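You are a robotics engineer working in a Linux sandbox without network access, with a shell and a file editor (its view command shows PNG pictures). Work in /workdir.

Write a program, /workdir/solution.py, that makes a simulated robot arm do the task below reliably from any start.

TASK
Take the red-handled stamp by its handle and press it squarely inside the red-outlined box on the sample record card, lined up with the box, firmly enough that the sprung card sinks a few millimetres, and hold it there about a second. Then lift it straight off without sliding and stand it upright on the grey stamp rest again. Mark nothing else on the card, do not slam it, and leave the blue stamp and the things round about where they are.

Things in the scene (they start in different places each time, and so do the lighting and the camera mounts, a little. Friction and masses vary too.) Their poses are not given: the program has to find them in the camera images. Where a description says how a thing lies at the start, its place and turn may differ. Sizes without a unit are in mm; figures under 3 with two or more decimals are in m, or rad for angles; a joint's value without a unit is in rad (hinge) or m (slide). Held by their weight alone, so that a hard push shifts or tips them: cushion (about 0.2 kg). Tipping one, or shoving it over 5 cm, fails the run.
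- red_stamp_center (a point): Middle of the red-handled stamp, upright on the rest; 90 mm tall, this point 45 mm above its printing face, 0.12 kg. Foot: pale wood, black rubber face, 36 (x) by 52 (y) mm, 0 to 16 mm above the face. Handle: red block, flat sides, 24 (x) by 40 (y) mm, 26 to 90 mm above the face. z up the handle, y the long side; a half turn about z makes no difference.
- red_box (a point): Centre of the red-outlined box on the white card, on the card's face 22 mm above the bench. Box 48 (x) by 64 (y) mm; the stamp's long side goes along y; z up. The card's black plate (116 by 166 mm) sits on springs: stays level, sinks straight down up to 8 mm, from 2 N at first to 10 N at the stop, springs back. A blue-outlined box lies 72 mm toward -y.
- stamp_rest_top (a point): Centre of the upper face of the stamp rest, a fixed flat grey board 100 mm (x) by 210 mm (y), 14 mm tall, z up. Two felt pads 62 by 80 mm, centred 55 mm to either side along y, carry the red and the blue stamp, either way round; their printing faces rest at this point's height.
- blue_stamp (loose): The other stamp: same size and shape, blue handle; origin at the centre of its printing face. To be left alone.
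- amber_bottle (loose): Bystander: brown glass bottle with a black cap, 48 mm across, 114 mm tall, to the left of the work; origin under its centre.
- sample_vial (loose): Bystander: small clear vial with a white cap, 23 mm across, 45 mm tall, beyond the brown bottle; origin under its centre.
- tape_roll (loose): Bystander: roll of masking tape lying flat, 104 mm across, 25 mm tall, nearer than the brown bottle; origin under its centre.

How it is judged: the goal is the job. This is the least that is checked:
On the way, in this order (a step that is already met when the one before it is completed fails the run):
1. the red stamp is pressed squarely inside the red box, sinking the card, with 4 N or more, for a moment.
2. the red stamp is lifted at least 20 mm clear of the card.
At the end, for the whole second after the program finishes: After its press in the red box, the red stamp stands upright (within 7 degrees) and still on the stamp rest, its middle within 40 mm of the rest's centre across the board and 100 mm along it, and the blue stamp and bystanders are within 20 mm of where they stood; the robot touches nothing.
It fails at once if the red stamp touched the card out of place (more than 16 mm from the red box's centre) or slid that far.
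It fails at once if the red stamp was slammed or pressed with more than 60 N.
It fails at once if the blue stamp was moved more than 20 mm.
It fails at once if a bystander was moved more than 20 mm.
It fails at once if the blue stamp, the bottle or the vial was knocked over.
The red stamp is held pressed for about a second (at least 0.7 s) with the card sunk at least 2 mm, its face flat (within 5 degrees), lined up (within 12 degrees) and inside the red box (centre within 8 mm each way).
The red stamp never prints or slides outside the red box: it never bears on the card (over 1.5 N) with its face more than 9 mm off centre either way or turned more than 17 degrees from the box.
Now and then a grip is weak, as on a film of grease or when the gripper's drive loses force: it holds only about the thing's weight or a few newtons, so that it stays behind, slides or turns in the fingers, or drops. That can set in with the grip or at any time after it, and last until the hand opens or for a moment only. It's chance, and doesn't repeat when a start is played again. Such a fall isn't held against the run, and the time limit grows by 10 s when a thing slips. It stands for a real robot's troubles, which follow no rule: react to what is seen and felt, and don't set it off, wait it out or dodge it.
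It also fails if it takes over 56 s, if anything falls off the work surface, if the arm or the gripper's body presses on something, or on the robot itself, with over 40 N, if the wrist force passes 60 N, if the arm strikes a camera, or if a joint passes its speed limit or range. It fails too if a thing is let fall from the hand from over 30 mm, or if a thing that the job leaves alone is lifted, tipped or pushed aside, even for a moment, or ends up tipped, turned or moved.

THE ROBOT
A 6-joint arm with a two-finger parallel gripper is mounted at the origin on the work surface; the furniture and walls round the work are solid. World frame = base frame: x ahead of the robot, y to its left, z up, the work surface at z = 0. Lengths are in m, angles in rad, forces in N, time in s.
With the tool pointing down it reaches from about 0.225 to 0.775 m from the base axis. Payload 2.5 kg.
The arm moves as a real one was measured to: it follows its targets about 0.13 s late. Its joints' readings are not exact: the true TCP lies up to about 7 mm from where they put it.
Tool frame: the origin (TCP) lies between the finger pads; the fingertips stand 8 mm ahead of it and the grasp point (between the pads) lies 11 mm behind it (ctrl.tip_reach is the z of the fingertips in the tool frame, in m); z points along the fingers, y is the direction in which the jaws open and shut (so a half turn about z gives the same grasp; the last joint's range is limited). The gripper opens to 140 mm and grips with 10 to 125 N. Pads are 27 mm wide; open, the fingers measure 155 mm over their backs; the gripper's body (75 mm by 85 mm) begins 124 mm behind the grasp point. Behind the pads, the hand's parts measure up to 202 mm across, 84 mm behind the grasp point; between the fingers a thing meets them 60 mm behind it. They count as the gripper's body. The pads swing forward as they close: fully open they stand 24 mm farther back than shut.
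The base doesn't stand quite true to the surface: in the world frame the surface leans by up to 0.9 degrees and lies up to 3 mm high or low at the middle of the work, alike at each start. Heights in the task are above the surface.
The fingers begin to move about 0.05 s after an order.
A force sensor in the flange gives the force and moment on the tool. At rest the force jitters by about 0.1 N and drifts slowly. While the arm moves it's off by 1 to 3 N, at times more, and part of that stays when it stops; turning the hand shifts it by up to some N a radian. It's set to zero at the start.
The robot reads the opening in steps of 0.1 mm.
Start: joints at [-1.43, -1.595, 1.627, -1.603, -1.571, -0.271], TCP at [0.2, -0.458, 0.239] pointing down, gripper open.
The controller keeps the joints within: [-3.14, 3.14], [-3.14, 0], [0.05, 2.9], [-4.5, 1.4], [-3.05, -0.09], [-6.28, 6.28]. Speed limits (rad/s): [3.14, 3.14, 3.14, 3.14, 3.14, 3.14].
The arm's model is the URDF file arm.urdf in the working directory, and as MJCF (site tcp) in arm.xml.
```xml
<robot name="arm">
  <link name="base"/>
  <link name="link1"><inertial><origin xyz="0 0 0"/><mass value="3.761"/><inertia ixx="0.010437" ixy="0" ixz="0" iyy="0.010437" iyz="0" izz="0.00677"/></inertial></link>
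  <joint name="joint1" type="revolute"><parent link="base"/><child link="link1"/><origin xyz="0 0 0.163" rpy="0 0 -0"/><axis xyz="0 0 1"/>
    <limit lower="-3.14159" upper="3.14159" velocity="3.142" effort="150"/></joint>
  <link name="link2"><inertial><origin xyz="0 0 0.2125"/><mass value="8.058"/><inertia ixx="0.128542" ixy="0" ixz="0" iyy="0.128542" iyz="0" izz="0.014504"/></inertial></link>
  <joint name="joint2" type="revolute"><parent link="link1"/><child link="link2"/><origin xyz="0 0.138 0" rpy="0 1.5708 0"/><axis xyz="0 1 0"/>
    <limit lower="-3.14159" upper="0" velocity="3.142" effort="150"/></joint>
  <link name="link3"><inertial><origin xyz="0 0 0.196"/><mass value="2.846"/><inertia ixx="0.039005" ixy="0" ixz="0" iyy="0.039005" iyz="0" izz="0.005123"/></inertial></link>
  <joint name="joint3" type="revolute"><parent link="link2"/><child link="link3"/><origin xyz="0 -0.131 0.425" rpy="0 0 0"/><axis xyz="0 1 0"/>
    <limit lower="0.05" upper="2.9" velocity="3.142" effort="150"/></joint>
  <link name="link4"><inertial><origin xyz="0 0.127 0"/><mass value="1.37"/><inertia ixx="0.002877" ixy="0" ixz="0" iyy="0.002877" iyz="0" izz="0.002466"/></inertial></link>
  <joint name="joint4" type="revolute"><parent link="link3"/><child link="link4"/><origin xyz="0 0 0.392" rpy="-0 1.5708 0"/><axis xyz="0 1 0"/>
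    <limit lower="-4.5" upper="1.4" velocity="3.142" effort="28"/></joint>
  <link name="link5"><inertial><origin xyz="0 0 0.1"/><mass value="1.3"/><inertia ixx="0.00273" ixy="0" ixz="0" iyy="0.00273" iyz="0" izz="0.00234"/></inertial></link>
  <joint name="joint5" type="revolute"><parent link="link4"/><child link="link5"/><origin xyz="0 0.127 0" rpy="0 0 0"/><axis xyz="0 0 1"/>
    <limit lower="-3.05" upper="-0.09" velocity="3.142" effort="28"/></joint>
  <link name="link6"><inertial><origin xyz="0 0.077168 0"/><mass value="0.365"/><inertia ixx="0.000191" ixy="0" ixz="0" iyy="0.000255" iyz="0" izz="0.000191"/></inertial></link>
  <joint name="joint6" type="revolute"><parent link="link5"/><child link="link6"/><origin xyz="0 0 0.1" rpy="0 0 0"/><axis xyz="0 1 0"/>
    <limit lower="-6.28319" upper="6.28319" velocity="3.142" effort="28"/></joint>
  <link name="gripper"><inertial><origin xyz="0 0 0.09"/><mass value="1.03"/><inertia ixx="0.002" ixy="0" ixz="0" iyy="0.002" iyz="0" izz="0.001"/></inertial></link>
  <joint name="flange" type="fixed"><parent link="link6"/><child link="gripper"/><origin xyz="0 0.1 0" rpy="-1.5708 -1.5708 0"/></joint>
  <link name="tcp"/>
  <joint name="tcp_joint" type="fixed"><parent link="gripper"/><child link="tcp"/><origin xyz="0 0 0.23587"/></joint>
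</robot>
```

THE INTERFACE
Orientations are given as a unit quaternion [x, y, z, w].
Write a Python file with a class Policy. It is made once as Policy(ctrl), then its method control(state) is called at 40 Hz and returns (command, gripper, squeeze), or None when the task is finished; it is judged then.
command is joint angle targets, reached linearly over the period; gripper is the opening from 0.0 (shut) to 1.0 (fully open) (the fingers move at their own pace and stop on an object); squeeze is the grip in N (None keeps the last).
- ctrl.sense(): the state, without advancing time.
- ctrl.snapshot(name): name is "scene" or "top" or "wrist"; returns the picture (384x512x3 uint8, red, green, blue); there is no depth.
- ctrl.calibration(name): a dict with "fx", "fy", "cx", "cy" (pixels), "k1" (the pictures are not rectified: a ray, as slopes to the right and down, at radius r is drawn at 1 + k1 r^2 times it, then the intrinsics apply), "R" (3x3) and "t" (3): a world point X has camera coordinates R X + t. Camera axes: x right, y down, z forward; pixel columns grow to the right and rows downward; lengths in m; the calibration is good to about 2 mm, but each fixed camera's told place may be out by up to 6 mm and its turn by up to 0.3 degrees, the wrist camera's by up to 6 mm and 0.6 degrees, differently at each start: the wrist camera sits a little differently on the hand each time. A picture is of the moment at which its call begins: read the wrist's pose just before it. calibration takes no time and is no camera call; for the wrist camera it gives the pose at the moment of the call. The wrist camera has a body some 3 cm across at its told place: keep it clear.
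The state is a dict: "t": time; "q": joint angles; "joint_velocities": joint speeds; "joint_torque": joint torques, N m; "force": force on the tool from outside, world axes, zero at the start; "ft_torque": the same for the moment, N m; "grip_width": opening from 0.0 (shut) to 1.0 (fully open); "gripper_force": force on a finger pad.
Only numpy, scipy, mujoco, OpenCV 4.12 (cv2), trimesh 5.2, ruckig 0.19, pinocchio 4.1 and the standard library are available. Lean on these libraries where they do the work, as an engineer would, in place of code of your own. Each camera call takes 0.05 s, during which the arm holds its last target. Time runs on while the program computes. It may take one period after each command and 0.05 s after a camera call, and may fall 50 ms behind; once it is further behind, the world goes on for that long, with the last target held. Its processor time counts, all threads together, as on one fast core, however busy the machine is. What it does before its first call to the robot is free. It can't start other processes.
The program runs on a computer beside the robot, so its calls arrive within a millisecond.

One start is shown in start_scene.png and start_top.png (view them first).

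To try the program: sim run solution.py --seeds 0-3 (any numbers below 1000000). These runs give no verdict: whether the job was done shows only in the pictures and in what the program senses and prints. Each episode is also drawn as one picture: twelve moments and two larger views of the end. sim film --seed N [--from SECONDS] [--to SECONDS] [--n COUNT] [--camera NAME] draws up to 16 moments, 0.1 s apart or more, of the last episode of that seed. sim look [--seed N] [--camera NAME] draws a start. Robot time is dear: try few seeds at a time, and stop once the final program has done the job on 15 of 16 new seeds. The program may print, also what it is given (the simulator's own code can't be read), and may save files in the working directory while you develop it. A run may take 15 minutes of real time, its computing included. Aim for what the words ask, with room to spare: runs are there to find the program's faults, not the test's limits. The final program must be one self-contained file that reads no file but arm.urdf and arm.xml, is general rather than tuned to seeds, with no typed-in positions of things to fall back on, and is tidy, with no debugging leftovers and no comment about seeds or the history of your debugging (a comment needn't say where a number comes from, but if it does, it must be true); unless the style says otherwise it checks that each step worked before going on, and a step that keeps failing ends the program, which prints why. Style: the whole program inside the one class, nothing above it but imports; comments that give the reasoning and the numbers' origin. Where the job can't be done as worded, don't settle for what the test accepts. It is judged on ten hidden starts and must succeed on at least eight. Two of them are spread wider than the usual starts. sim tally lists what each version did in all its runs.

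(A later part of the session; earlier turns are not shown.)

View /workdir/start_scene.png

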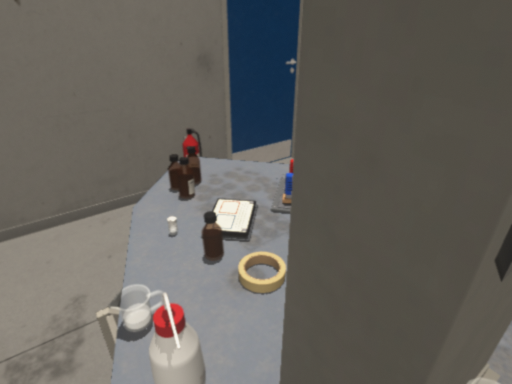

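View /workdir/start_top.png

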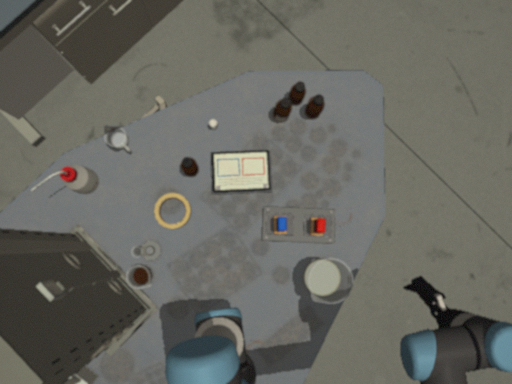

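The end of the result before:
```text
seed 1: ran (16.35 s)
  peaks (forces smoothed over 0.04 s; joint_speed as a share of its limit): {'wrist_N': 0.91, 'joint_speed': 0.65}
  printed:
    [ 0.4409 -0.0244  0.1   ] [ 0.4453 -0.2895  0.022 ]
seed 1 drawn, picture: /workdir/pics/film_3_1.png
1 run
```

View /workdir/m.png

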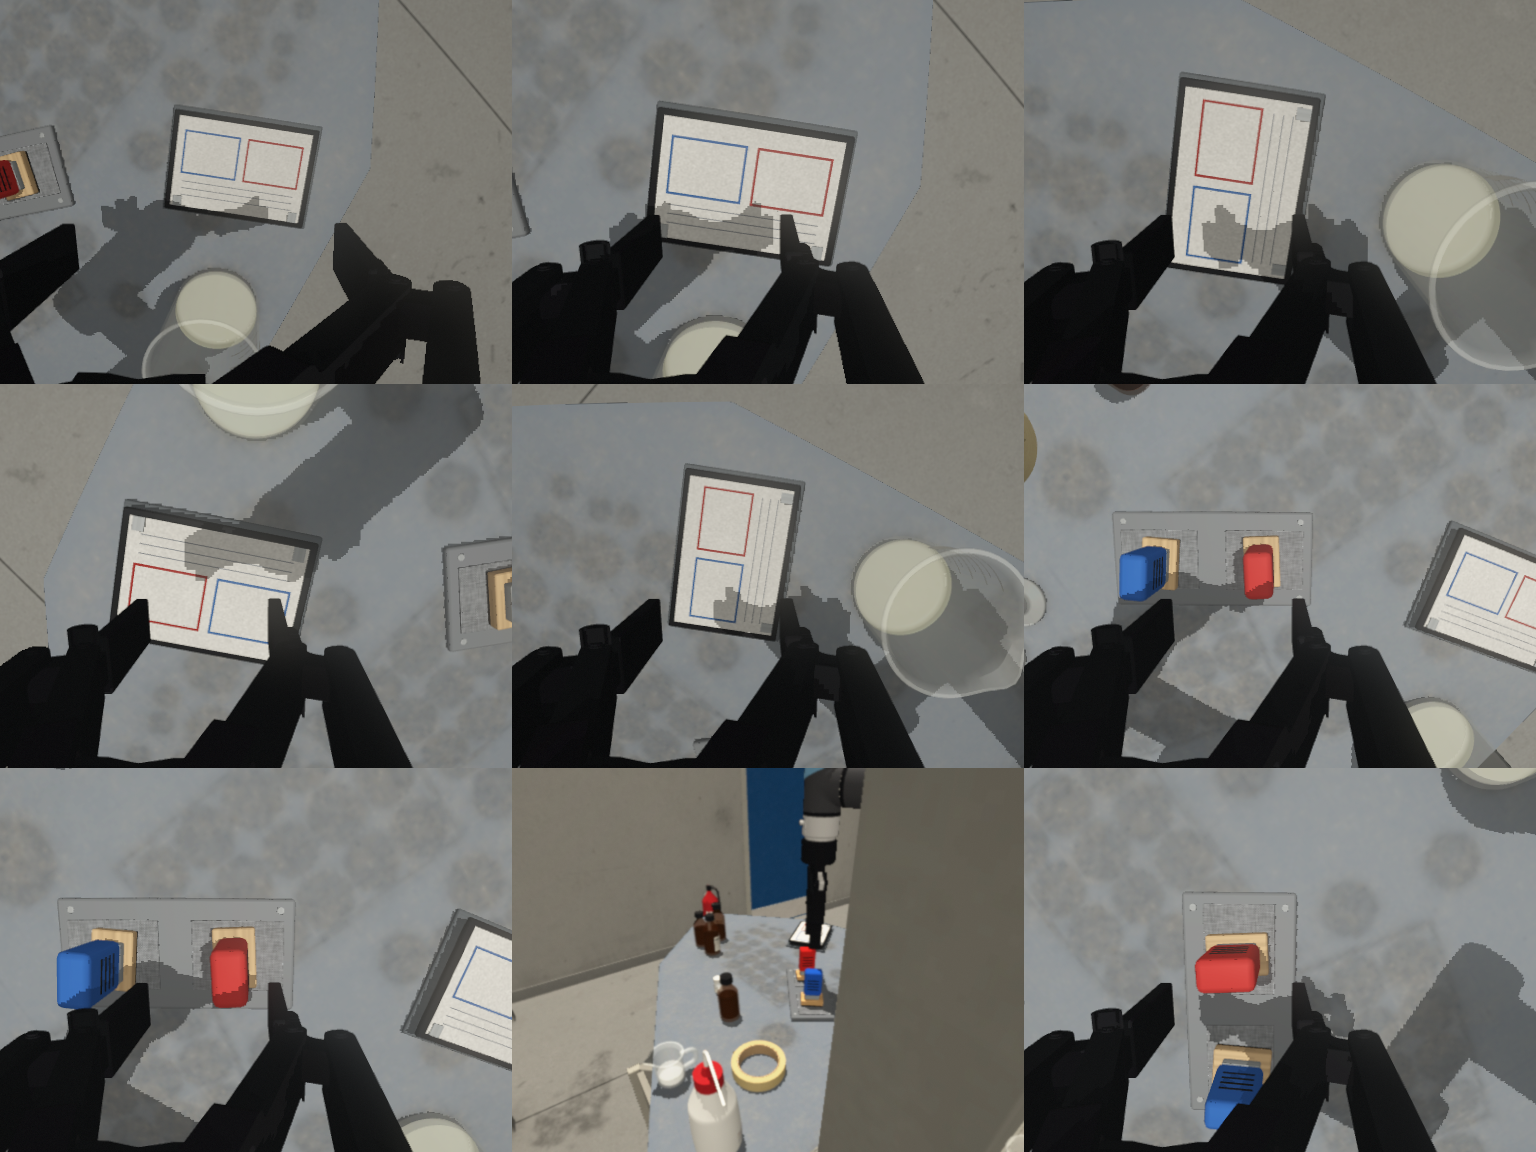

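```bash
cd /workdir; python3 -c "
import pickle,cv2,numpy as np
o,l=pickle.load(open('dbg/probe.pkl','rb'))
d={x[0]:x for x in o}
def c(t,x,y,w=160): return cv2.resize(d[t][1][y:y+w,x:x+w,::-1],(720,720),interpolation=cv2.INTER_CUBIC)
cv2.imwrite('m.png',np.vstack([np.hstack([c('st1',150,110),c('st2',140,110)]),np.hstack([c('card2',140,70),c('top',200,160,180)])]))
for t,ps in (('st1',[(228,205),(228,178),(235,165),(250,190),(90,200),(230,230),(180,190)]),('card2',[(200,140),(230,104),(200,235)])):
  for p in ps: print(t,p,d[t][1][p[1],p[0]])
print(d['card2'][1][140,195:203],d['card2'][1][140,228:240])
"
```

View /workdir/m.png

View /workdir/pics/film_3_1.png

```text
st1 (228, 205) [210  74  68]
st1 (228, 178) [123  49  45]
st1 (235, 165) [197 169 130]
st1 (250, 190) [208 180 137]
st1 (90, 200) [ 41  77 134]
st1 (230, 230) [140  44  41]
st1 (180, 190) [144 145 144]
card2 (200, 140) [194 191 182]
card2 (230, 104) [197 194 185]
card2 (200, 235) [128 126 119]
[[201 198 188]
 [201 198 189]
 [200 197 187]
 [199 196 186]
 [197 194 184]
 [194 191 182]
 [193 190 180]
 [193 190 180]] [[193 190 181]
 [196 193 184]
 [199 196 187]
 [199 196 186]
 [177 149 140]
 [157  91  84]
 [160  99  92]
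 [186 175 166]
 [194 191 181]
 [193 190 181]
 [192 189 180]
 [193 191 181]]
```

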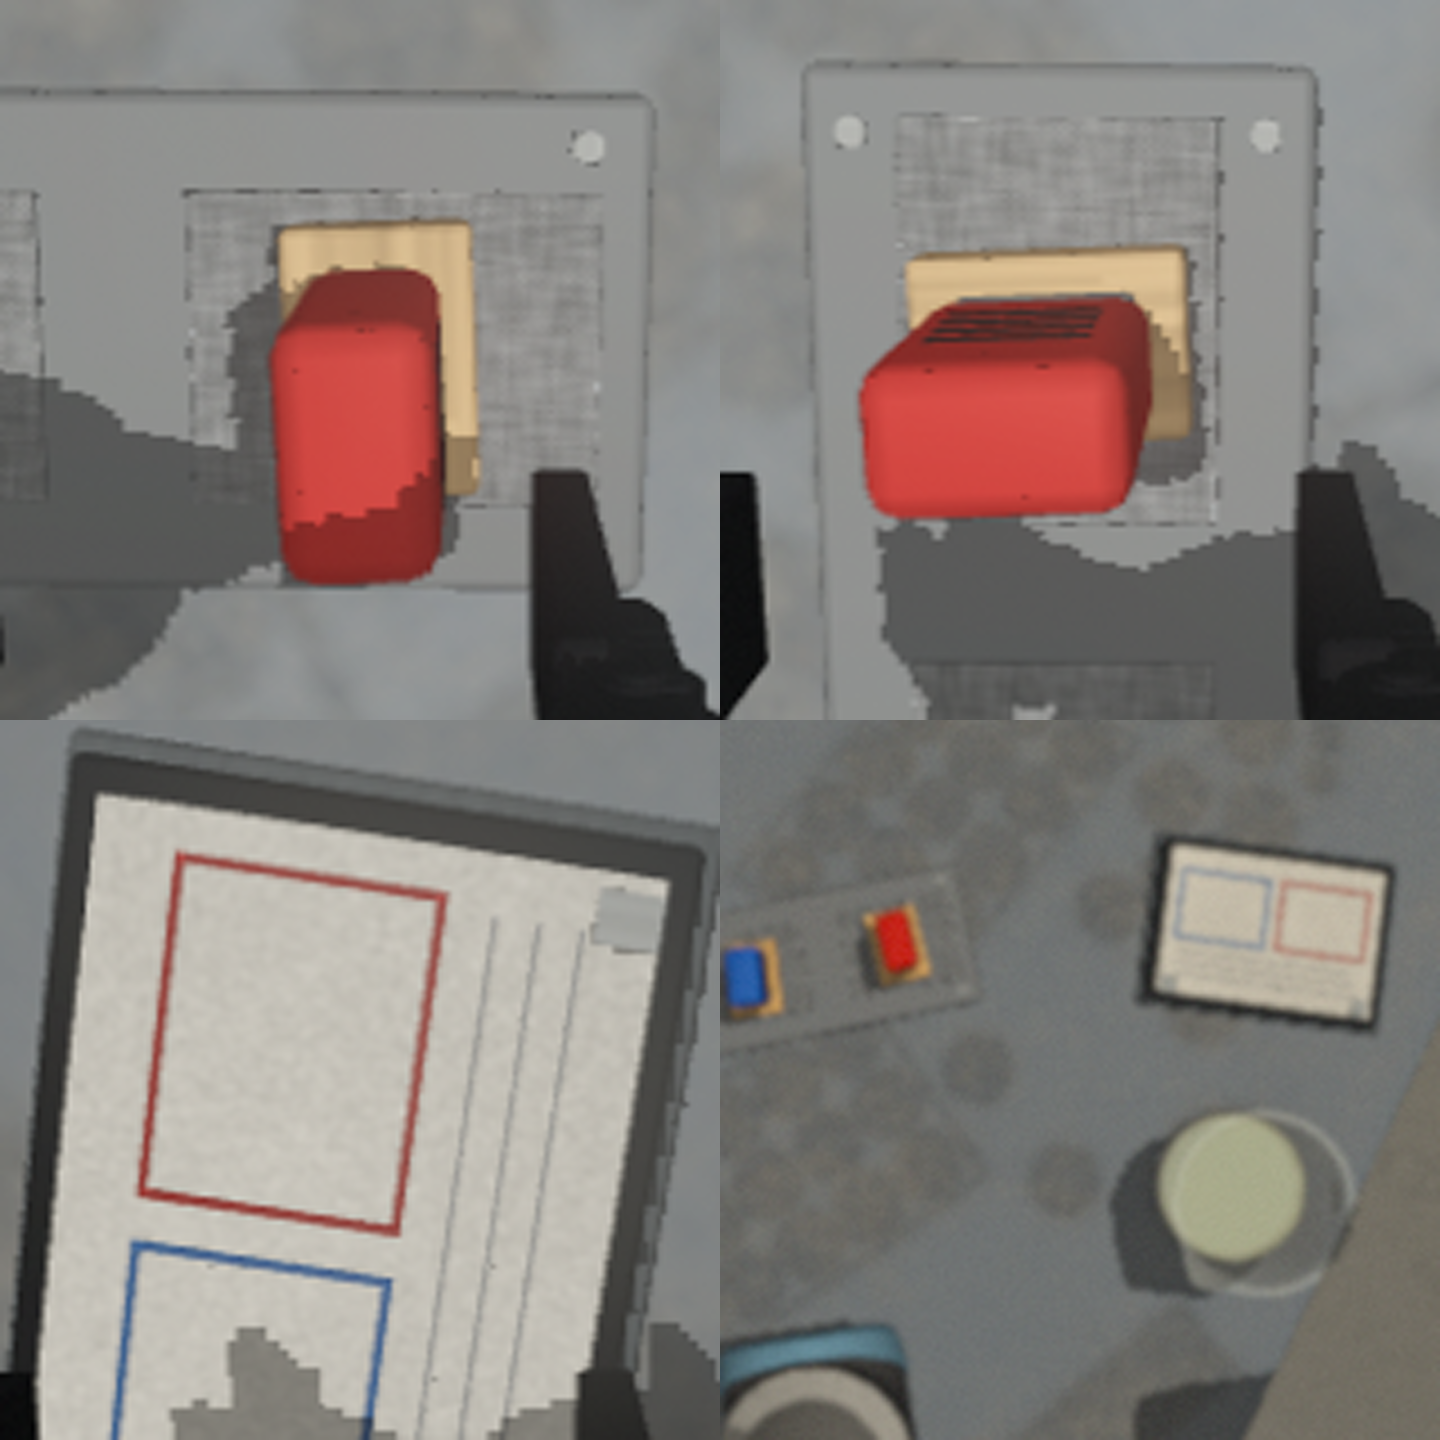

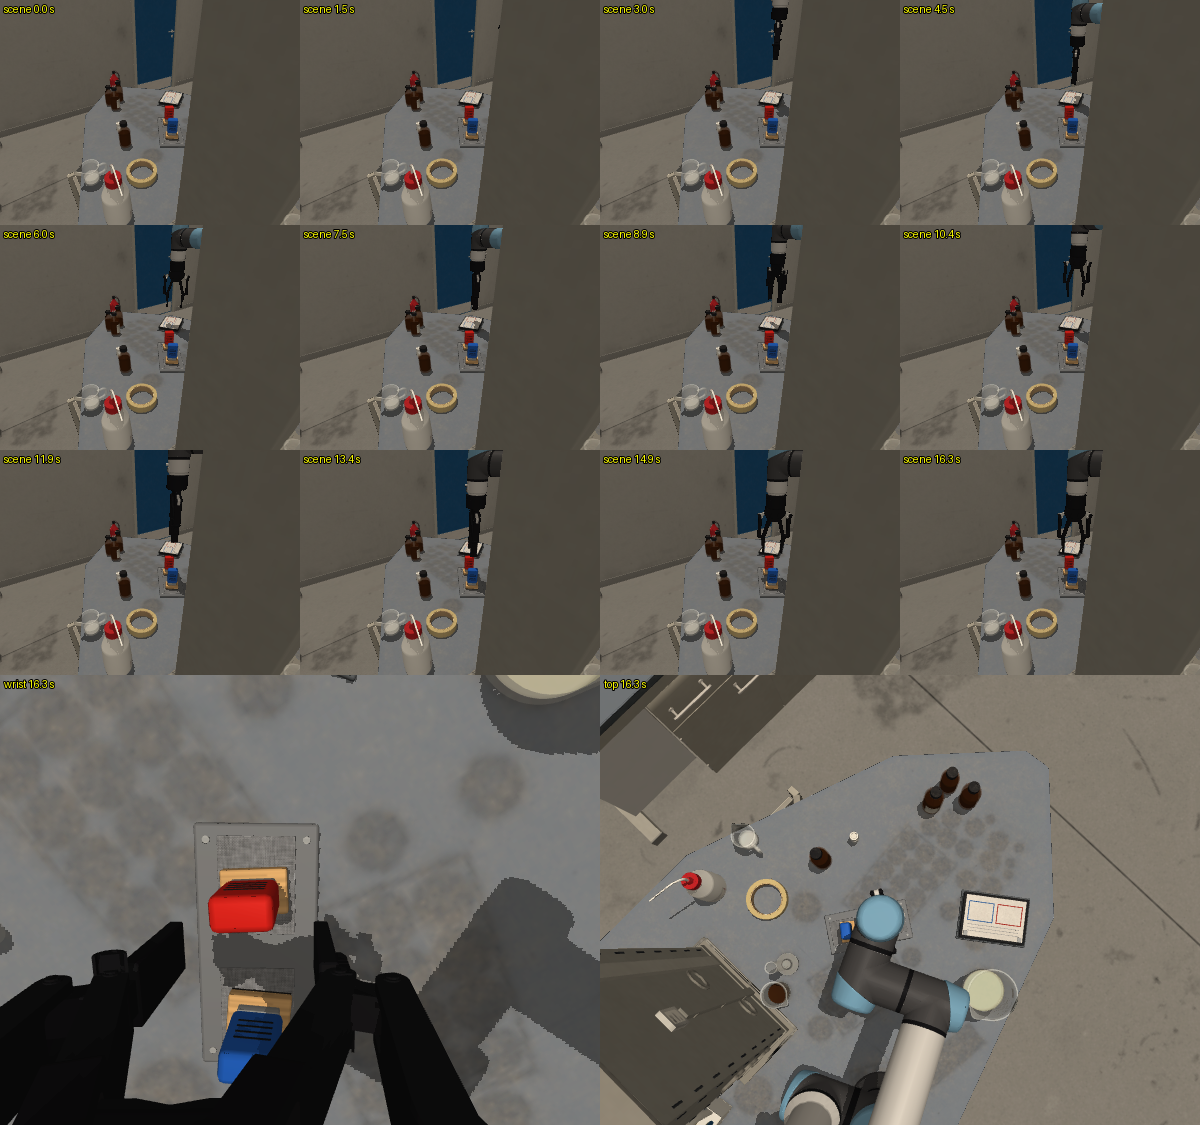

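```bash
cd /workdir; cat > off1.py <<'E'
import pickle,cv2,numpy as np
from scipy.optimize import least_squares
from scipy.spatial.transform import Rotation as Ro
np.set_printoptions(precision=4,suppress=True,linewidth=150)
o,l=pickle.load(open('dbg/probe.pkl','rb'))
d={x[0]:x for x in o}
def T(p,R): M=np.eye(4);M[:3,:3]=R;M[:3,3]=p;return M
for t,im,k,(p,R) in o:
    if t in('top','sc'):continue
    print(t,(np.linalg.inv(T(p,R))@np.linalg.inv(T(k['t'],k['R'])))[:3,3],p)
def und(k,uv): return cv2.undistortPoints(np.float64(uv).reshape(-1,1,2),np.array([[k['fx'],0,k['cx']],[0,k['fy'],k['cy']],[0,0,1]]),np.array([k['k1'],0,0,0])).reshape(-1,2)
def hit(C,xy,P):
    M=np.linalg.inv(P)@C; r=np.c_[xy,np.ones(len(xy))]@M[:3,:3].T
    return (M[:3,3]-r*(M[2,3]/r[:,2:]))[:,:2]
V=[]
for t in ['card0','card1','card2','card3','card4']:
    _,im,k,(p,R)=d[t]; f=im.astype(np.float32)+1
    C=np.linalg.inv(T(k['t'],k['R'])); pts=[]
    for ch,ot,cy in ((0,1,0),(2,0,-.072)):
        s=(f[...,ch]-f[...,ot])/f.sum(2)*3; s=cv2.morphologyEx(s,cv2.MORPH_TOPHAT,np.ones((7,7),np.uint8))
        v,u=np.nonzero((s>.1)&(f.max(2)>60)); xy=und(k,np.c_[u,v]); P0=T([.452,-.325,.022],Ro.from_euler('z',np.pi-.14).as_matrix())
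        h=hit(C,xy,P0)-[0,cy]; ok=abs((abs(h)-[.024,.032]).max(1))<.016
        pts.append((xy[ok],s[v,u][ok],cy))
    V.append((T(p,R),C,pts))
def res(x,V,size=None):
    D=T(x[:3],Ro.from_rotvec(x[3:6]).as_matrix()); P=T(x[6:9],Ro.from_euler('zxy',x[9:12]).as_matrix()); r=[]
    for tool,C,pts in V:
        C=tool@D@np.linalg.inv(tool)@C@np.eye(4)
        for xy,w,cy in pts:
            h=hit(C,xy,P)-[0,cy]; r.append((abs(h)-x[12:14]).max(1)*1000*w)
    return np.r_[np.concatenate(r),x[:3]/.004,x[3:6]/.006,x[10:12]/.01]
for sel in ([0,1,2,3,4],[0,2],[1,2],[2,3],[1,3],[0,4],[2]):
    x0=np.r_[np.zeros(6),.452,-.325,.022,np.pi-.14,0,0,.024,.032]
    s=least_squares(res,x0,args=([V[i] for i in sel],),loss='soft_l1',f_scale=.3,x_scale=.01); print(sel,s.x,np.median(abs(s.fun)))
# beaker rim
def ray(t,uv):
    k=d[t][2];C=np.linalg.inv(T(k['t'],k['R']));return [hit(C,und(k,[uv]),T([0,0,z],np.eye(3)))[0] for z in (.1,.13,.16,.19)]
print(ray('card2',(406,285)),ray('card4',(372,245)),ray('card4',(455,165)),ray('card4',(455,313)),sep='\n')
E
python3 off1.py
```

```text
card0 [ 0.0676  0.0238 -0.2167] [ 0.4453 -0.2895  0.25  ]
card1 [ 0.0676  0.0238 -0.2167] [ 0.4453 -0.2895  0.13  ]
card2 [ 0.0676  0.0238 -0.2167] [ 0.4453 -0.2895  0.13  ]
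card3 [ 0.0676  0.0238 -0.2167] [ 0.4453 -0.2895  0.13  ]
card4 [ 0.0676  0.0238 -0.2167] [ 0.4453 -0.2896  0.2   ]
st0 [ 0.0676  0.0238 -0.2167] [ 0.4409 -0.0244  0.2   ]
st1 [ 0.0676  0.0238 -0.2167] [ 0.4409 -0.0244  0.135 ]
st2 [ 0.0676  0.0238 -0.2167] [ 0.4409 -0.0244  0.135 ]
[0, 1, 2, 3, 4] [ 0.0031  0.0036 -0.     -0.0009  0.0018 -0.      0.4598 -0.3375  0.0258  2.9913 -0.0043  0.0034  0.024   0.031 ] 0.19374025621568688
[0, 2] [ 0.0035  0.0038 -0.     -0.     -0.      0.      0.4597 -0.3377  0.0256  2.9908 -0.0019  0.0001  0.024   0.031 ] 0.18990898734744055
[1, 2] [ 0.0034  0.0037 -0.      0.     -0.0008  0.      0.4598 -0.3375  0.0258  2.9909 -0.0024  0.0002  0.024   0.031 ] 0.19959179132601096
[2, 3] [ 0.0034  0.0033  0.     -0.0037 -0.0007 -0.      0.4598 -0.3375  0.0256  2.991  -0.0029  0.0025  0.024   0.031 ] 0.2019398614617394
[1, 3] [ 0.0032  0.0036 -0.     -0.0004  0.0001  0.      0.4598 -0.3375  0.0261  2.9917 -0.0039  0.0028  0.024   0.031 ] 0.21059090313604809
[0, 4] [ 0.0036  0.0038 -0.      0.      0.0001  0.      0.4598 -0.3377  0.0257  2.991  -0.002   0.0009  0.024   0.031 ] 0.17489712641148694
[2] [-0.     -0.     -0.      0.0001 -0.0003  0.      0.4635 -0.3341  0.0254  2.9909 -0.0007  0.0003  0.0241  0.031 ] 0.1973592527544172
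[array([ 0.316 , -0.2416]), array([ 0.3289, -0.2556]), array([ 0.3417, -0.2697]), array([ 0.3545, -0.2837])]
[array([ 0.3196, -0.2465]), array([ 0.3292, -0.257 ]), array([ 0.3389, -0.2675]), array([ 0.3486, -0.278 ])]
[array([ 0.2533, -0.3166]), array([ 0.2692, -0.3205]), array([ 0.2852, -0.3243]), array([ 0.3011, -0.3281])]
[array([ 0.2371, -0.1802]), array([ 0.2546, -0.1969]), array([ 0.272 , -0.2137]), array([ 0.2895, -0.2305])]
```

```bash
cd /workdir; cat > solution.py <<'E'
import itertools
from types import SimpleNamespace

import cv2
import mujoco
import numpy as np
import ruckig
from scipy.optimize import least_squares
from scipy.spatial.transform import Rotation


class Policy:
    """Press the red stamp in the card's red box and stand it back on its rest.

    The top camera only says roughly where to look. Everything that needs
    millimetres (box, stamp, stamp in the hand) is measured with the wrist
    camera from close by, so the joints' reading errors cancel. Heights are
    finished by touch. The job is a generator: each yield is one period.

    Poses are 4x4 matrices. The stamp's frame is at the centre of its printing
    face, z up the handle, y along the long side.
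    """

    class Failure(Exception):
        """A step kept failing; the message says which."""

    PERIOD = 1 / 40
    SETTLE = 0.3        # s; the arm's 0.13 s lag, twice over
    TRIES = 4

    # Sizes from the task text (m).
    CARD_Z, REST_Z = 0.022, 0.014
    PLATE = (0.116, 0.166)
    BLUE_BOX_Y = -0.072
    STAMP_HEIGHT, STAMP_SPACING = 0.090, 0.110
    FULL_OPENING, HANDLE_WIDTH = 0.140, 0.024
    # Half sizes of a box, to the middle of its line, measured in wrist pictures.
    BOX_HALF = np.array([0.024, 0.031])

    # TCP above the printing face: the fingertips end 24 mm above the foot and
    # the handle's top stays 29 mm short of the palm.
    GRIP_HEIGHT = 0.048
    OPENING = 0.064     # 20 mm spare each side, yet well short of the blue stamp
    SQUEEZE = 50.0      # N; far more friction than the press needs
    # The card gives 2 N + 1 N/mm: 7 N sinks it 5 mm, which leaves 3 N for the
    # sensor's error both to the 4 N asked for and to the stop at 10 N.
    PRESS_FORCE, PRESS_DEPTH = 7.0, 0.005
    HOLD = 1.0
    HOVER = 0.014       # face above a surface before feeling down to it
    # TCP heights for looking. The tallest thing near the work is the beaker,
    # whose rim triangulates at 0.135; the stamps' tops are at 0.104.
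    HIGH, LOW = 0.22, 0.14
    # Hand yaws are kept within a quarter turn of this one, which lies between
    # the start's and straight ahead, so the last joint never winds up.
    MID_YAW = -np.pi / 4

    def __init__(self, ctrl):
        self.model = mujoco.MjModel.from_xml_path("arm.xml")
        self.data = mujoco.MjData(self.model)
        # The handle's edges are rounded (about 4 mm in the pictures); the wood
        # of the foot begins above some 3 mm of rubber.
        self.handle_shape = self.block((0.012, 0.020), 0.026, 0.090, 0.004)
        self.foot_shape = self.block((0.018, 0.026), 0.003, 0.016, 0.001)
        self.ctrl = ctrl
        self.state = ctrl.sense()
        self.target = np.array(self.state["q"])
        self.opening = self.FULL_OPENING
        self.mount_error = np.eye(4)    # of the wrist camera, in the tool frame
        self.held = None                # the stamp's pose in the tool frame
        self.job = self.run()

    def control(self, state):
        self.state = state
        try:
            next(self.job)
        except StopIteration:
            return None
        except self.Failure as why:
            self.say(f"giving up: {why}")
            return None
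        return self.target, self.opening / self.FULL_OPENING, self.SQUEEZE

    def say(self, text):
        print(f"{self.state['t']:5.1f} s  {text}")

    # ------------------------------------------------------------------ the job

    def run(self):
        stamp, self.blue, card = self.survey()
        self.box = yield from self.measure_box(card)
        stamp = yield from self.find_stamp([stamp])
        self.home = stamp
        yield from self.pick(stamp)

        for _ in range(self.TRIES):
            if (yield from self.carry(self.box)) and (yield from self.press()):
                break
            yield from self.recover()
        else:
            raise self.Failure("the stamp could not be pressed in the box")

        for _ in range(self.TRIES):
            if (yield from self.carry(self.home)):
                yield from self.set_down(self.home)
                if self.is_home((yield from self.let_go())):
                    self.say("done: pressed, and the stamp stands on its rest")
                    return
            yield from self.recover()
        raise self.Failure("the stamp could not be stood on its rest")

    def measure_box(self, card):
        """Find the red box and the wrist camera's mounting error together.

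        Between two views a quarter turn apart the mounting error turns with
        the hand while the card does not, which tells the two apart.
        """
        self.opening = self.OPENING
        yaw = self.yaw(card)
        views = []
        for turn, height in ((0, self.HIGH), (np.pi / 2, self.HIGH - 0.04)):
            # The hand stands 30 mm back so that the fingers hide neither box.
            hand = self.upright([*card[:2, 3], height], self.hand_yaw(yaw + turn))
            yield from self.move(hand @ self.pose([-0.03, 0, 0]) @ self.pose(turn=[np.pi, 0, 0]))
            for _ in range(self.TRIES):
                view = self.look()
                box = self.trace_boxes(view, card)
                if box is not None:
                    break
                yield from self.move(self.raised(0.02))
            else:
                raise self.Failure("the card's boxes are not to be seen")
            views.append(view)
        return self.fit_box(views, box)

    def find_stamp(self, places):
        """Look down on each place in turn until the red stamp is seen."""
        for place in places:
            yield from self.rise_to(self.HIGH - 0.04)
            hand = self.over(place, self.HIGH - 0.04)
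            yield from self.move(hand)
            stamp = self.locate_stamp(self.look())
            if stamp is not None:
                return stamp
        raise self.Failure("the red stamp is not to be seen")

    def pick(self, stamp):
        """Close the hand on the standing stamp's handle."""
        for _ in range(self.TRIES):
            self.opening = self.OPENING
            yield from self.move(self.over(stamp, stamp[2, 3] + self.STAMP_HEIGHT + 0.03))
            closer = self.track_stamp(self.look(), stamp, standing=True)
            if closer is not None:
                stamp = closer
                yield from self.move(self.over(stamp, stamp[2, 3] + self.STAMP_HEIGHT + 0.02), settle=0)
                clear = yield from self.move(self.over(stamp, stamp[2, 3] + self.GRIP_HEIGHT),
                                             speed=0.12, guard=12.0)
                if clear and (yield from self.grip(stamp)):
                    return
            self.say("no grip on the handle, looking again")
            yield from self.open_hand()
            stamp = yield from self.find_stamp([stamp])
        raise self.Failure("the handle could not be gripped")

    def grip(self, stamp):
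        self.opening = 0.0
        yield from self.wait_for_fingers()
        view = self.look()
        seen = self.track_stamp(view, stamp) if self.holding() else None
        if seen is not None:
            self.held = np.linalg.inv(view.tool) @ seen
        return seen is not None

    def carry(self, place):
        """Lift straight off and bring the stamp to hover over place; False if it slipped."""
        face = self.tool() @ self.held
        # A low stamp has little way to fall, so go high only past the blue one.
        way = place[:2, 3] - face[:2, 3]
        along = np.clip((self.blue - face[:2, 3]) @ way / max(way @ way, 1e-9), 0, 1)
        past_blue = np.linalg.norm(face[:2, 3] + along * way - self.blue) < 0.09
        height = self.REST_Z + self.STAMP_HEIGHT + 0.025 if past_blue else self.CARD_Z + 0.035

        yield from self.move(self.raised(max(self.CARD_Z + 0.035 - face[2, 3], 0.0)), speed=0.12)
        if not self.still_held():
            return False
        if past_blue:
            yield from self.move(self.raised(height - (self.tool() @ self.held)[2, 3]), settle=0)
        yield from self.move(self.hand_for(place, height), speed=0.25, settle=0, carrying=True)
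        if self.holding():
            yield from self.move(self.hand_for(place, place[2, 3] + 2 * self.HOVER),
                                 speed=0.2, carrying=True)
        if not self.still_held():
            return False
        yield from self.move(self.hand_for(place, place[2, 3] + self.HOVER), speed=0.08)
        return self.still_held()

    def press(self):
        """Sink the card to the wanted force and hold; False if the stamp slid in the hand."""
        zero = yield from self.mean_force()
        start = self.tool()
        gap = (start @ self.held)[2, 3] - self.box[2, 3]
        yield from self.feel_down(zero, self.PRESS_FORCE - 1.5, gap + self.PRESS_DEPTH + 0.005)
        for _ in range(self.TRIES):
            force = (yield from self.mean_force()) - zero
            if abs(force - self.PRESS_FORCE) < 0.8 or not self.still_held(0.003):
                break
            step = np.clip((force - self.PRESS_FORCE) / 1000, -0.002, 0.002)
            yield from self.move(self.raised(step), speed=0.02, settle=0.2)
        least = np.inf
        for _ in range(5):
            least = min(least, (yield from self.mean_force(self.HOLD / 5)) - zero)
        depth = start[2, 3] - self.tool()[2, 3] - gap
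        self.say(f"press: at least {least:.1f} N, card down about {1000 * depth:.1f} mm")
        return self.still_held(0.003) and least > self.PRESS_FORCE - 2

    def set_down(self, place):
        zero = yield from self.mean_force()
        gap = (self.tool() @ self.held)[2, 3] - place[2, 3]
        yield from self.feel_down(zero, 3.0, gap + 0.006)

    def let_go(self):
        """Open, back away upward, and see how the stamp was left."""
        stamp = self.tool() @ self.held
        yield from self.open_hand()
        yield from self.rise_to(self.LOW)
        return self.locate_stamp(self.look())

    def is_home(self, stamp):
        return (stamp is not None and stamp[2, 2] > 0.99
                and np.linalg.norm(stamp[:2, 3] - self.home[:2, 3]) < 0.015)

    def recover(self):
        raise self.Failure("slipped")
        yield

    # ------------------------------------------------------------ hand and touch

    def holding(self):
        width = self.state["grip_width"] * self.FULL_OPENING
        return abs(width - self.HANDLE_WIDTH) < 0.006

    def still_held(self, slack=0.005):
        """Check with the camera that the stamp sits in the hand as it did."""
        if not self.holding():
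            self.say("the stamp is not in the hand")
            return False
        view = self.look()
        seen = self.track_stamp(view, view.tool @ self.held)
        if seen is None:
            self.say("the stamp has left its place in the hand")
            return False
        now = np.linalg.inv(view.tool) @ seen
        change = np.linalg.inv(self.held) @ now
        shift, turn = np.linalg.norm(change[:3, 3]), self.angle(change)
        self.say(f"DBG {np.round(now[:3,3]*1000,1)} {np.round(np.degrees(Rotation.from_matrix(change[:3,:3]).as_rotvec()),1)}")
        if shift > slack or turn > np.radians(3):
            self.say(f"the stamp slipped {1000 * shift:.0f} mm and {np.degrees(turn):.0f} degrees")
            return False
        return True

    def open_hand(self):
        self.opening = self.OPENING
        yield from self.wait_for_fingers()

    def wait_for_fingers(self):
        yield from self.wait(0.15)
        for _ in range(20):
            before = self.state["grip_width"]
            yield from self.wait(0.1)
            if abs(self.state["grip_width"] - before) < 0.002:
                return

    def mean_force(self, seconds=0.15):
        """Upward force on the tool, averaged against the sensor's jitter."""
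        samples = []
        for _ in self.wait(seconds):
            yield
            samples.append(self.state["force"][2])
        return np.mean(samples)

    def feel_down(self, zero, force, reach):
        """Creep down until the tool is pushed up with force, at most by reach.

        At 12 mm/s the arm's lag adds 1.5 mm after the stop is ordered.
        """
        step = 0.012 * self.PERIOD
        for _ in range(int(reach / step)):
            if self.state["force"][2] - zero > force:
                break
            self.target = self.joints_for(self.raised(-step), self.target)
            yield
        yield from self.wait(0.2)

    # -------------------------------------------------------------------- motion

    def wait(self, seconds):
        for _ in range(round(seconds / self.PERIOD)):
            yield

    def move(self, goal, speed=0.35, settle=SETTLE, guard=None, carrying=False):
        """Straight, jerk-limited move of the TCP; False if it was cut short.

        It stops when the force changes by more than guard, or, if carrying,
        when the hand is found empty.
        """
        start = self.tool(self.target)
        shift = goal[:3, 3] - start[:3, 3]
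        turn = Rotation.from_matrix(goal[:3, :3] @ start[:3, :3].T).as_rotvec()
        # A radian counts as 0.22 m: turns peak at 1.6 rad/s, half the joints' limit.
        length = max(np.linalg.norm(shift), 0.22 * np.linalg.norm(turn), 1e-5)
        request, profile = ruckig.InputParameter(1), ruckig.Trajectory(1)
        request.target_position = [length]
        request.max_velocity, request.max_acceleration, request.max_jerk = [speed], [0.9], [8.0]
        ruckig.Ruckig(1).calculate(request, profile)
        force = np.array(self.state["force"])
        finished = True
        for t in np.arange(self.PERIOD, profile.duration + self.PERIOD, self.PERIOD):
            if (guard and np.linalg.norm(self.state["force"] - force) > guard
                    or carrying and not self.holding()):
                finished = False
                break
            part = profile.at_time(min(t, profile.duration))[0][0] / length
            step = self.pose(start[:3, 3] + part * shift, part * turn)
            step[:3, :3] = step[:3, :3] @ start[:3, :3]
            self.target = self.joints_for(step, self.target)
            yield
        yield from self.wait(settle)
        return finished

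    def rise_to(self, height):
        rise = height - self.tool(self.target)[2, 3]
        if rise > 0:
            yield from self.move(self.raised(rise), speed=0.2)

    def raised(self, rise):
        return self.pose([0, 0, rise]) @ self.tool(self.target)

    def hand_yaw(self, yaw):
        """Of yaw and its half turn, the one nearer MID_YAW."""
        return self.MID_YAW + (yaw - self.MID_YAW + np.pi / 2) % np.pi - np.pi / 2

    def over(self, thing, height):
        """Hand pointing down over thing, its jaws opening along the thing's x."""
        hand = self.upright([*thing[:2, 3], height], self.hand_yaw(self.yaw(thing) + np.pi / 2))
        return hand @ self.pose(turn=[np.pi, 0, 0])

    def hand_for(self, place, height):
        """Hand pose that holds the stamp level, lined up with place, its face at height."""
        hands = [self.upright([*place[:2, 3], height], self.yaw(place) + turn) @ np.linalg.inv(self.held)
                 for turn in (0, np.pi)]
        return max(hands, key=lambda hand: np.cos(self.yaw(hand) - self.MID_YAW))

    def tool(self, q=None):
        """Pose of the TCP for joints q, by default those now read."""
        self.data.qpos[:] = self.state["q"] if q is None else q
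        mujoco.mj_kinematics(self.model, self.data)
        pose = self.pose(self.data.site("tcp").xpos)
        pose[:3, :3] = self.data.site("tcp").xmat.reshape(3, 3)
        return pose

    def joints_for(self, goal, q):
        """Newton's method from the nearby joints q."""
        jacobian = np.zeros((6, 6))
        low, high = self.model.jnt_range.T
        for _ in range(15):
            now = self.tool(q)
            error = np.r_[goal[:3, 3] - now[:3, 3],
                          Rotation.from_matrix(goal[:3, :3] @ now[:3, :3].T).as_rotvec()]
            if np.linalg.norm(error) < 1e-6:
                return q
            mujoco.mj_comPos(self.model, self.data)
            mujoco.mj_jacSite(self.model, self.data, jacobian[:3], jacobian[3:], 0)
            q = np.clip(q + np.linalg.lstsq(jacobian, error)[0], low + 0.02, high - 0.02)
        raise self.Failure(f"the hand cannot reach {np.round(goal[:3, 3], 3)}")

    # ------------------------------------------------------------------- cameras

    def look(self, name="wrist"):
        tool = self.tool(self.ctrl.sense()["q"])
        told = self.ctrl.calibration(name)
        image = self.ctrl.snapshot(name).astype(np.float32)
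        to_camera = self.pose(told["t"])
        to_camera[:3, :3] = told["R"]
        return SimpleNamespace(
            image=image, tool=tool, told=np.linalg.inv(to_camera),
            matrix=np.array([[told["fx"], 0, told["cx"]], [0, told["fy"], told["cy"]], [0, 0, 1]]),
            distortion=np.array([told["k1"], 0, 0, 0]))

    @staticmethod
    def camera(view, mount_error):
        return view.tool @ mount_error @ np.linalg.inv(view.tool) @ view.told

    @staticmethod
    def slopes(view, pixels):
        pixels = np.asarray(pixels, float).reshape(-1, 1, 2)
        return cv2.undistortPoints(pixels, view.matrix, view.distortion).reshape(-1, 2)

    @staticmethod
    def on_plane(camera, slopes, plane):
        """Where rays meet the xy plane of the pose plane, in its coordinates."""
        local = np.linalg.inv(plane) @ camera
        rays = np.c_[slopes, np.ones(len(slopes))] @ local[:3, :3].T
        return (local[:3, 3] - rays * local[2, 3] / rays[:, 2:])[:, :2]

    def blobs(self, view, mask, height):
        """Centre and area of each blob of mask, as if it lay at height."""
        _, _, stats, centres = cv2.connectedComponentsWithStats(mask.astype(np.uint8))
        scale = (view.told[2, 3] - height) / view.matrix[0, 0]
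        return [(self.on_plane(view.told, self.slopes(view, centre), self.pose([0, 0, height]))[0],
                 area * scale ** 2) for centre, area in zip(centres[1:], stats[1:, cv2.CC_STAT_AREA])]

    def survey(self):
        """Rough red stamp pose, blue stamp place and card pose from the top camera."""
        for _ in range(self.TRIES):
            view = self.look("top")
            stamps, card = self.survey_stamps(view), self.survey_card(view)
            if stamps is not None and card is not None:
                return *stamps, card
        raise self.Failure(f"the top camera does not show the {'card' if stamps else 'two stamps'}")

    def survey_stamps(self, view):
        # Other things are red or blue too, but not both, handle-sized and 110 mm apart.
        r, g, b = cv2.split(view.image)
        height = self.REST_Z + 0.8 * self.STAMP_HEIGHT
        reds, blues = ([centre for centre, area in self.blobs(view, mask, height) if 4e-4 < area < 3e-3]
                       for mask in ((r > 2 * g + 10) & (r > 2 * b), (b > 2 * r + 10) & (b > 1.3 * g)))
        pairs = [(abs(np.linalg.norm(red - blue) - self.STAMP_SPACING), red, blue)
                 for red, blue in itertools.product(reds, blues)]
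        misfit, red, blue = min(pairs, key=lambda pair: pair[0], default=(np.inf, None, None))
        if misfit > 0.04:
            return None
        return self.upright([*red, self.REST_Z], np.arctan2(*(red - blue)[::-1])), blue

    def survey_card(self, view):
        # The card is the bright, well-filled rectangle a little smaller than its
        # plate. Several thresholds are tried because the lighting varies.
        grey = view.image.mean(axis=2)
        best, card = 0.04, None
        for level in range(50, 240, 12):
            contours, _ = cv2.findContours((grey > level).astype(np.uint8), cv2.RETR_LIST,
                                           cv2.CHAIN_APPROX_SIMPLE)
            for contour in contours:
                if not 800 < cv2.contourArea(contour) < 4000:
                    continue
                outline = np.float32(self.on_plane(view.told, self.slopes(view, contour),
                                                   self.pose([0, 0, self.CARD_Z])))
                centre, (width, length), degrees = cv2.minAreaRect(outline)
                if width > length:
                    width, length, degrees = length, width, degrees + 90
                # The plate shows as a border some 8 mm wide.
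                misfit = np.abs(np.subtract(self.PLATE, (width, length)) - 0.016).sum()
                if misfit < best and cv2.contourArea(outline) > 0.85 * width * length:
                    best, card = misfit, self.upright([*centre, self.CARD_Z], np.radians(degrees))
        return card

    def trace_boxes(self, view, card):
        """Put the pixels of both boxes' lines in view.lines; return a first pose of the red box."""
        camera = self.camera(view, self.mount_error)
        r, g, b = cv2.split(view.image + 1)
        view.lines, centres = [], []
        # Colour over brightness is the same in the hand's shadow; the top-hat
        # keeps thin lines only, which also removes the light's tint.
        for excess in (r - g, b - r):
            colour = cv2.blur(3 * excess / (r + g + b + 30), (1, 1))
            line = cv2.morphologyEx(colour, cv2.MORPH_TOPHAT, np.ones((7, 7), np.uint8))
            mask = ((line > 0.1) & (r + g + b > 150)).astype(np.uint8)
            _, labels, stats, _ = cv2.connectedComponentsWithStats(mask)
            for label in 1 + np.argsort(-stats[1:, cv2.CC_STAT_AREA])[:8]:
                rows, columns = np.nonzero(labels == label)
                slopes = self.slopes(view, np.c_[columns, rows])
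                centre, size, _ = cv2.minAreaRect(np.float32(self.on_plane(camera, slopes, card)))
                if np.linalg.norm(centre) < 0.07 and np.abs(np.sort(size) - 2 * self.BOX_HALF).max() < 0.008:
                    view.lines.append((slopes, line[rows, columns]))
                    centres.append((card @ [*centre, 0, 1])[:3])
                    break
            else:
                return None
        along = centres[0] - centres[1]
        return self.upright(centres[0], np.arctan2(along[1], along[0]) - np.pi / 2)

    def fit_box(self, views, guess):
        # Spreads expected of the mount's shift and turn (told: up to 6 mm and
        # 0.6 degrees) and of the card's place, lean and yaw about the guess.
        spread = np.repeat([0.004, 0.006, 0.05, 0.01, 0.2], [3, 3, 3, 2, 1])

        def poses(x):
            x = x * spread
            return self.pose(x[:3], x[3:6]), guess @ self.pose(x[6:9], x[9:])

        def misfit_mm(x):
            mount_error, box = poses(x)
            parts = []
            for view in views:
                camera = self.camera(view, mount_error)
                for (slopes, weights), y in zip(view.lines, (0, self.BLUE_BOX_Y)):
                    points = self.on_plane(camera, slopes, box) - [0, y]
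                    parts.append(1000 * weights * (np.abs(points) - self.BOX_HALF).max(axis=1))
            return np.r_[np.concatenate(parts), x]

        fit = least_squares(misfit_mm, np.zeros(12), loss="soft_l1", f_scale=0.5, max_nfev=25, ftol=1e-5)
        if np.median(np.abs(fit.fun)) > 0.6:
            raise self.Failure("the two views of the card do not agree")
        self.mount_error, box = poses(fit.x)
        self.say(f"red box at {np.round(box[:3, 3], 4)}, camera off by "
                 f"{np.round(1000 * self.mount_error[:3, 3], 1)} mm")
        return box

    def trace_stamp(self, view):
        """Outlines, as slopes, of the red handle and the wooden foot; None if not in view."""
        r, g, b = cv2.split(view.image)
        # Opening removes the card's red line. The handle is the largest red
        # patch with wood next to it (the wash bottle's red cap has none).
        red = cv2.morphologyEx(np.uint8((r > 1.7 * g + 8) & (r > 1.7 * b)), cv2.MORPH_OPEN, np.ones((5, 5)))
        wood = np.uint8((g - b > 0.15 * g + 2) & (r > 1.09 * g) & (r < 1.5 * g) & (g > 40))
        wood = cv2.morphologyEx(wood, cv2.MORPH_OPEN, np.ones((2, 2)))
        _, reds, stats, _ = cv2.connectedComponentsWithStats(red)
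        _, woods = cv2.connectedComponents(wood)
        for label in 1 + np.argsort(-stats[1:, cv2.CC_STAT_AREA])[:3]:
            handle = np.uint8(reds == label)
            beside = woods[(cv2.dilate(handle, np.ones((31, 31))) & wood) > 0]
            if handle.sum() > 200 and len(beside) > 10:
                foot = np.uint8(np.isin(woods, np.unique(beside)))
                break
        else:
            return None
        # Edges against the black fingers, or the foot's against the handle, are not the stamp's own.
        fingers = cv2.morphologyEx(np.uint8(view.image.max(axis=2) < 40), cv2.MORPH_OPEN, np.ones((5, 5)))
        outlines = (self.outline(view, handle, r - g, fingers),
                    self.outline(view, foot, g - b, fingers | handle))
        return outlines if min(map(len, outlines)) >= 6 else None

    def outline(self, view, mask, colour, hiding):
        """Points of mask's convex outline, to a quarter pixel, away from hiding."""
        zoom = 4
        mask = cv2.dilate(mask, np.ones((3, 3)))
        x, y, w, h = cv2.boundingRect(cv2.dilate(mask, np.ones((5, 5))))
        window = np.s_[y:y + h, x:x + w]
        colour = colour[window] * mask[window]
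        # The edge is where the colour falls to half of what it is just inside.
        share = colour / np.maximum(cv2.dilate(colour, np.ones((3, 3))), 12)
        fine = np.uint8(cv2.resize(share, None, fx=zoom, fy=zoom) > 0.5)
        contours, _ = cv2.findContours(fine, cv2.RETR_EXTERNAL, cv2.CHAIN_APPROX_NONE)
        if not contours:
            return np.zeros((0, 2))
        points = (np.concatenate(contours).reshape(-1, 2)[::6] + 0.5) / zoom - 0.5 + [x, y]
        hiding = cv2.dilate(cv2.copyMakeBorder(hiding[1:-1, 1:-1], 1, 1, 1, 1, cv2.BORDER_CONSTANT, value=1),
                            np.ones((5, 5)))
        columns, rows = np.round(points).astype(int).T
        keep = (self.outside(points, points) > -1.0) & (hiding[rows, columns] == 0)
        return self.slopes(view, points[keep]) if keep.any() else np.zeros((0, 2))

    def fit_stamp(self, view, outlines, guess, spread):
        """Move the stamp's model from guess onto the outlines; return pose and misfit in pixels.

        spread says how far each of x, y, z and the three turns (stamp frame,
        about the grip) may be expected to differ from the guess.
        """
        to_camera = np.linalg.inv(self.camera(view, self.mount_error))
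        pivot = self.pose([0, 0, self.GRIP_HEIGHT])
        before, after = guess @ pivot, np.linalg.inv(pivot)

        def pose(x):
            return before @ self.pose(x[:3] * spread[:3], x[3:] * spread[3:]) @ after

        def misfit(x):
            local = to_camera @ pose(x)
            parts = []
            for shape, outline in zip((self.handle_shape, self.foot_shape), outlines):
                points = shape @ local[:3, :3].T + local[:3, 3]
                parts.append(self.outside(outline, points[:, :2] / points[:, 2:]))
            return np.r_[view.matrix[0, 0] * np.concatenate(parts), x]

        fit = least_squares(misfit, np.zeros(6), loss="soft_l1", f_scale=0.7, max_nfev=25, ftol=1e-4)
        return pose(fit.x), np.mean(np.minimum(np.abs(fit.fun[:-6]), 5))

    def track_stamp(self, view, guess, standing=False):
        """The stamp's pose near guess, or None if the picture shows otherwise."""
        outlines = self.trace_stamp(view)
        if outlines is None:
            return None
        spread = (0.02, 0.02, 0.003, 1e-4, 1e-4, 0.3) if standing else (0.005, 0.01, 0.01, 0.15, 0.003, 0.01)
        stamp, misfit = self.fit_stamp(view, outlines, guess, np.array(spread))
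        self.say(f"DBG track {misfit:.2f} {np.round(stamp[:3,3]*1000,1)} {np.degrees(self.yaw(stamp)):.1f}")
        return stamp if misfit < 1.0 else None

    def locate_stamp(self, view):
        """The stamp's pose wherever it stands in view, or None."""
        outlines = self.trace_stamp(view)
        if outlines is None:
            return None
        camera = self.camera(view, self.mount_error)
        ground = self.box[2, 3] - self.CARD_Z + self.REST_Z
        middle = self.on_plane(camera, outlines[0], self.pose([0, 0, ground + 0.065]))
        centre = (middle.min(axis=0) + middle.max(axis=0)) / 2
        spread = np.array([0.02, 0.02, 0.01, 1e-4, 1e-4, 0.5])
        fits = [self.fit_stamp(view, outlines, self.upright([*centre, ground], yaw), spread)
                for yaw in np.arange(3) * np.pi / 3]
        stamp, misfit = min(fits, key=lambda fit: fit[1])
        self.say(f"DBG locate {misfit:.2f} {np.round(stamp[:3,3]*1000,1)} {np.degrees(self.yaw(stamp)):.1f}")
        return stamp if misfit < 1.0 else None

    # ------------------------------------------------------------------ geometry

    @staticmethod
    def pose(place=(0, 0, 0), turn=(0, 0, 0)):
        pose = np.eye(4)
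        pose[:3, :3] = cv2.Rodrigues(np.array(turn, float))[0]
        pose[:3, 3] = place
        return pose

    def upright(self, place, yaw):
        return self.pose(place, [0, 0, yaw])

    @staticmethod
    def yaw(pose):
        return np.arctan2(pose[1, 0], pose[0, 0])

    @staticmethod
    def angle(pose):
        return Rotation.from_matrix(pose[:3, :3]).magnitude()

    @staticmethod
    def block(half, bottom, top, radius):
        """Points whose convex hull is a block with rounded edges."""
        half = np.array([*half, (top - bottom) / 2])
        octant = np.array([p for p in itertools.product(range(3), repeat=3) if max(p) == 2], float)
        corner = half - radius + radius * octant / np.linalg.norm(octant, axis=1, keepdims=True)
        signs = itertools.product((-1, 1), repeat=3)
        return np.concatenate([corner * sign for sign in signs]) + [0, 0, (top + bottom) / 2]

    @staticmethod
    def outside(points, cloud):
        """How far each 2D point lies outside cloud's convex hull (negative inside)."""
        hull = cloud[cv2.convexHull(np.float32(cloud), returnPoints=False).ravel()]
        edges = np.roll(hull, -1, axis=0) - hull
        normals = edges[:, ::-1] * [1, -1] / np.maximum(np.linalg.norm(edges, axis=1, keepdims=True), 1e-12)
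        return (points @ normals.T - (hull * normals).sum(axis=1)).max(axis=1)
E
cat > offlib.py <<'E'
import pickle,cv2,numpy as np,time,glob
from solution import Policy
from types import SimpleNamespace as NS
np.set_printoptions(precision=4,suppress=True,linewidth=150)
class C:
    def sense(s): return {'q':np.array([-1.43,-1.595,1.627,-1.603,-1.571,-.271]),'t':0}
    def calibration(s,n): return s.k
    def snapshot(s,n): return s.im
c=C(); P=Policy(c)
def mk(im,k,tool=None):
    c.k=k;c.im=im;v=P.look()
    if tool is not None: v.tool=np.eye(4); v.tool[:3,3],v.tool[:3,:3]=tool
    return v
def draw(v,stamp=None,z=4,w=110):
    im=cv2.resize(v.image[...,::-1].astype(np.uint8),None,fx=z,fy=z,interpolation=cv2.INTER_CUBIC)
    px=lambda s:((cv2.projectPoints(np.c_[s,np.ones(len(s))],np.zeros(3),np.zeros(3),v.matrix,v.distortion)[0].reshape(-1,2)+.5)*z-.5)
    o=P.trace_stamp(v); cen=(230*z,210*z)
    if stamp is not None:
        L=np.linalg.inv(P.camera(v,P.mount_error))@stamp
        for sh in (P.handle_shape,P.foot_shape):
            p=sh@L[:3,:3].T+L[:3,3]; cv2.polylines(im,[cv2.convexHull(np.int32(np.round(px(p[:,:2]/p[:,2:]))))],1,(255,255,0),1)
    if o:
        for s,col in zip(o,((0,255,0),(255,0,255))):
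            for p in px(s): cv2.circle(im,tuple(np.round(p).astype(int)),1,col,-1)
        cen=px(np.concatenate(o)).mean(0)
    return cv2.getRectSubPix(im,(w*z,w*z),tuple(map(int,cen)))
E
cat > off2.py <<'E'
from offlib import *
o,l=pickle.load(open('dbg/probe.pkl','rb'))
V={x[0]:mk(*x[1:]) for x in o}
t=time.time();print(P.survey_stamps(V['top']));card=P.survey_card(V['top']);print(card,time.time()-t)
for n in ('card0','card1','card2','card3','card4'): b=P.trace_boxes(V[n],card); print(n,None if b is None else (b[:3,3],P.yaw(b)))
t=time.time();P.box=P.fit_box([V['card0'],V['card4']],b);print(time.time()-t)
ims=[]
for n in ('st0','st1','st2'):
    t=time.time();s=P.locate_stamp(V[n]);print(time.time()-t);ims.append(draw(V[n],s))
cv2.imwrite('m.png',np.hstack(ims))
E
python3 off2.py
```

View /workdir/m.png

```text
(array([[ 0.2116,  0.9774,  0.    ,  0.4439],
       [-0.9774,  0.2116,  0.    , -0.0228],
       [ 0.    ,  0.    ,  1.    ,  0.014 ],
       [ 0.    ,  0.    ,  0.    ,  1.    ]]), array([0.4218, 0.0794]))
[[-0.9878 -0.1559  0.      0.4477]
 [ 0.1559 -0.9878  0.     -0.2871]
 [ 0.      0.      1.      0.022 ]
 [ 0.      0.      0.      1.    ]] 0.040389299392700195
card0 (array([ 0.4557, -0.3339,  0.022 ]), np.float64(2.990306456187024))
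card1 (array([ 0.4557, -0.334 ,  0.022 ]), np.float64(2.9906049682853206))
card2 (array([ 0.464 , -0.3339,  0.022 ]), np.float64(2.9916840176963295))
card3 (array([ 0.4644, -0.3421,  0.022 ]), np.float64(2.992803298752733))
card4 (array([ 0.4642, -0.3339,  0.022 ]), np.float64(2.9902875814897145))
  0.0 s  red box at [ 0.4598 -0.3377  0.0257], camera off by [3.6 3.8 0. ] mm
0.08078503608703613
  0.0 s  DBG locate 0.27 [449.2 -33.    8. ] 103.2
0.06648969650268555
  0.0 s  DBG locate 0.32 [449.3 -32.9   9.9] -76.7
0.08140850067138672
  0.0 s  DBG locate 0.36 [450.9 -31.9  11. ] 103.5
0.0733952522277832
```

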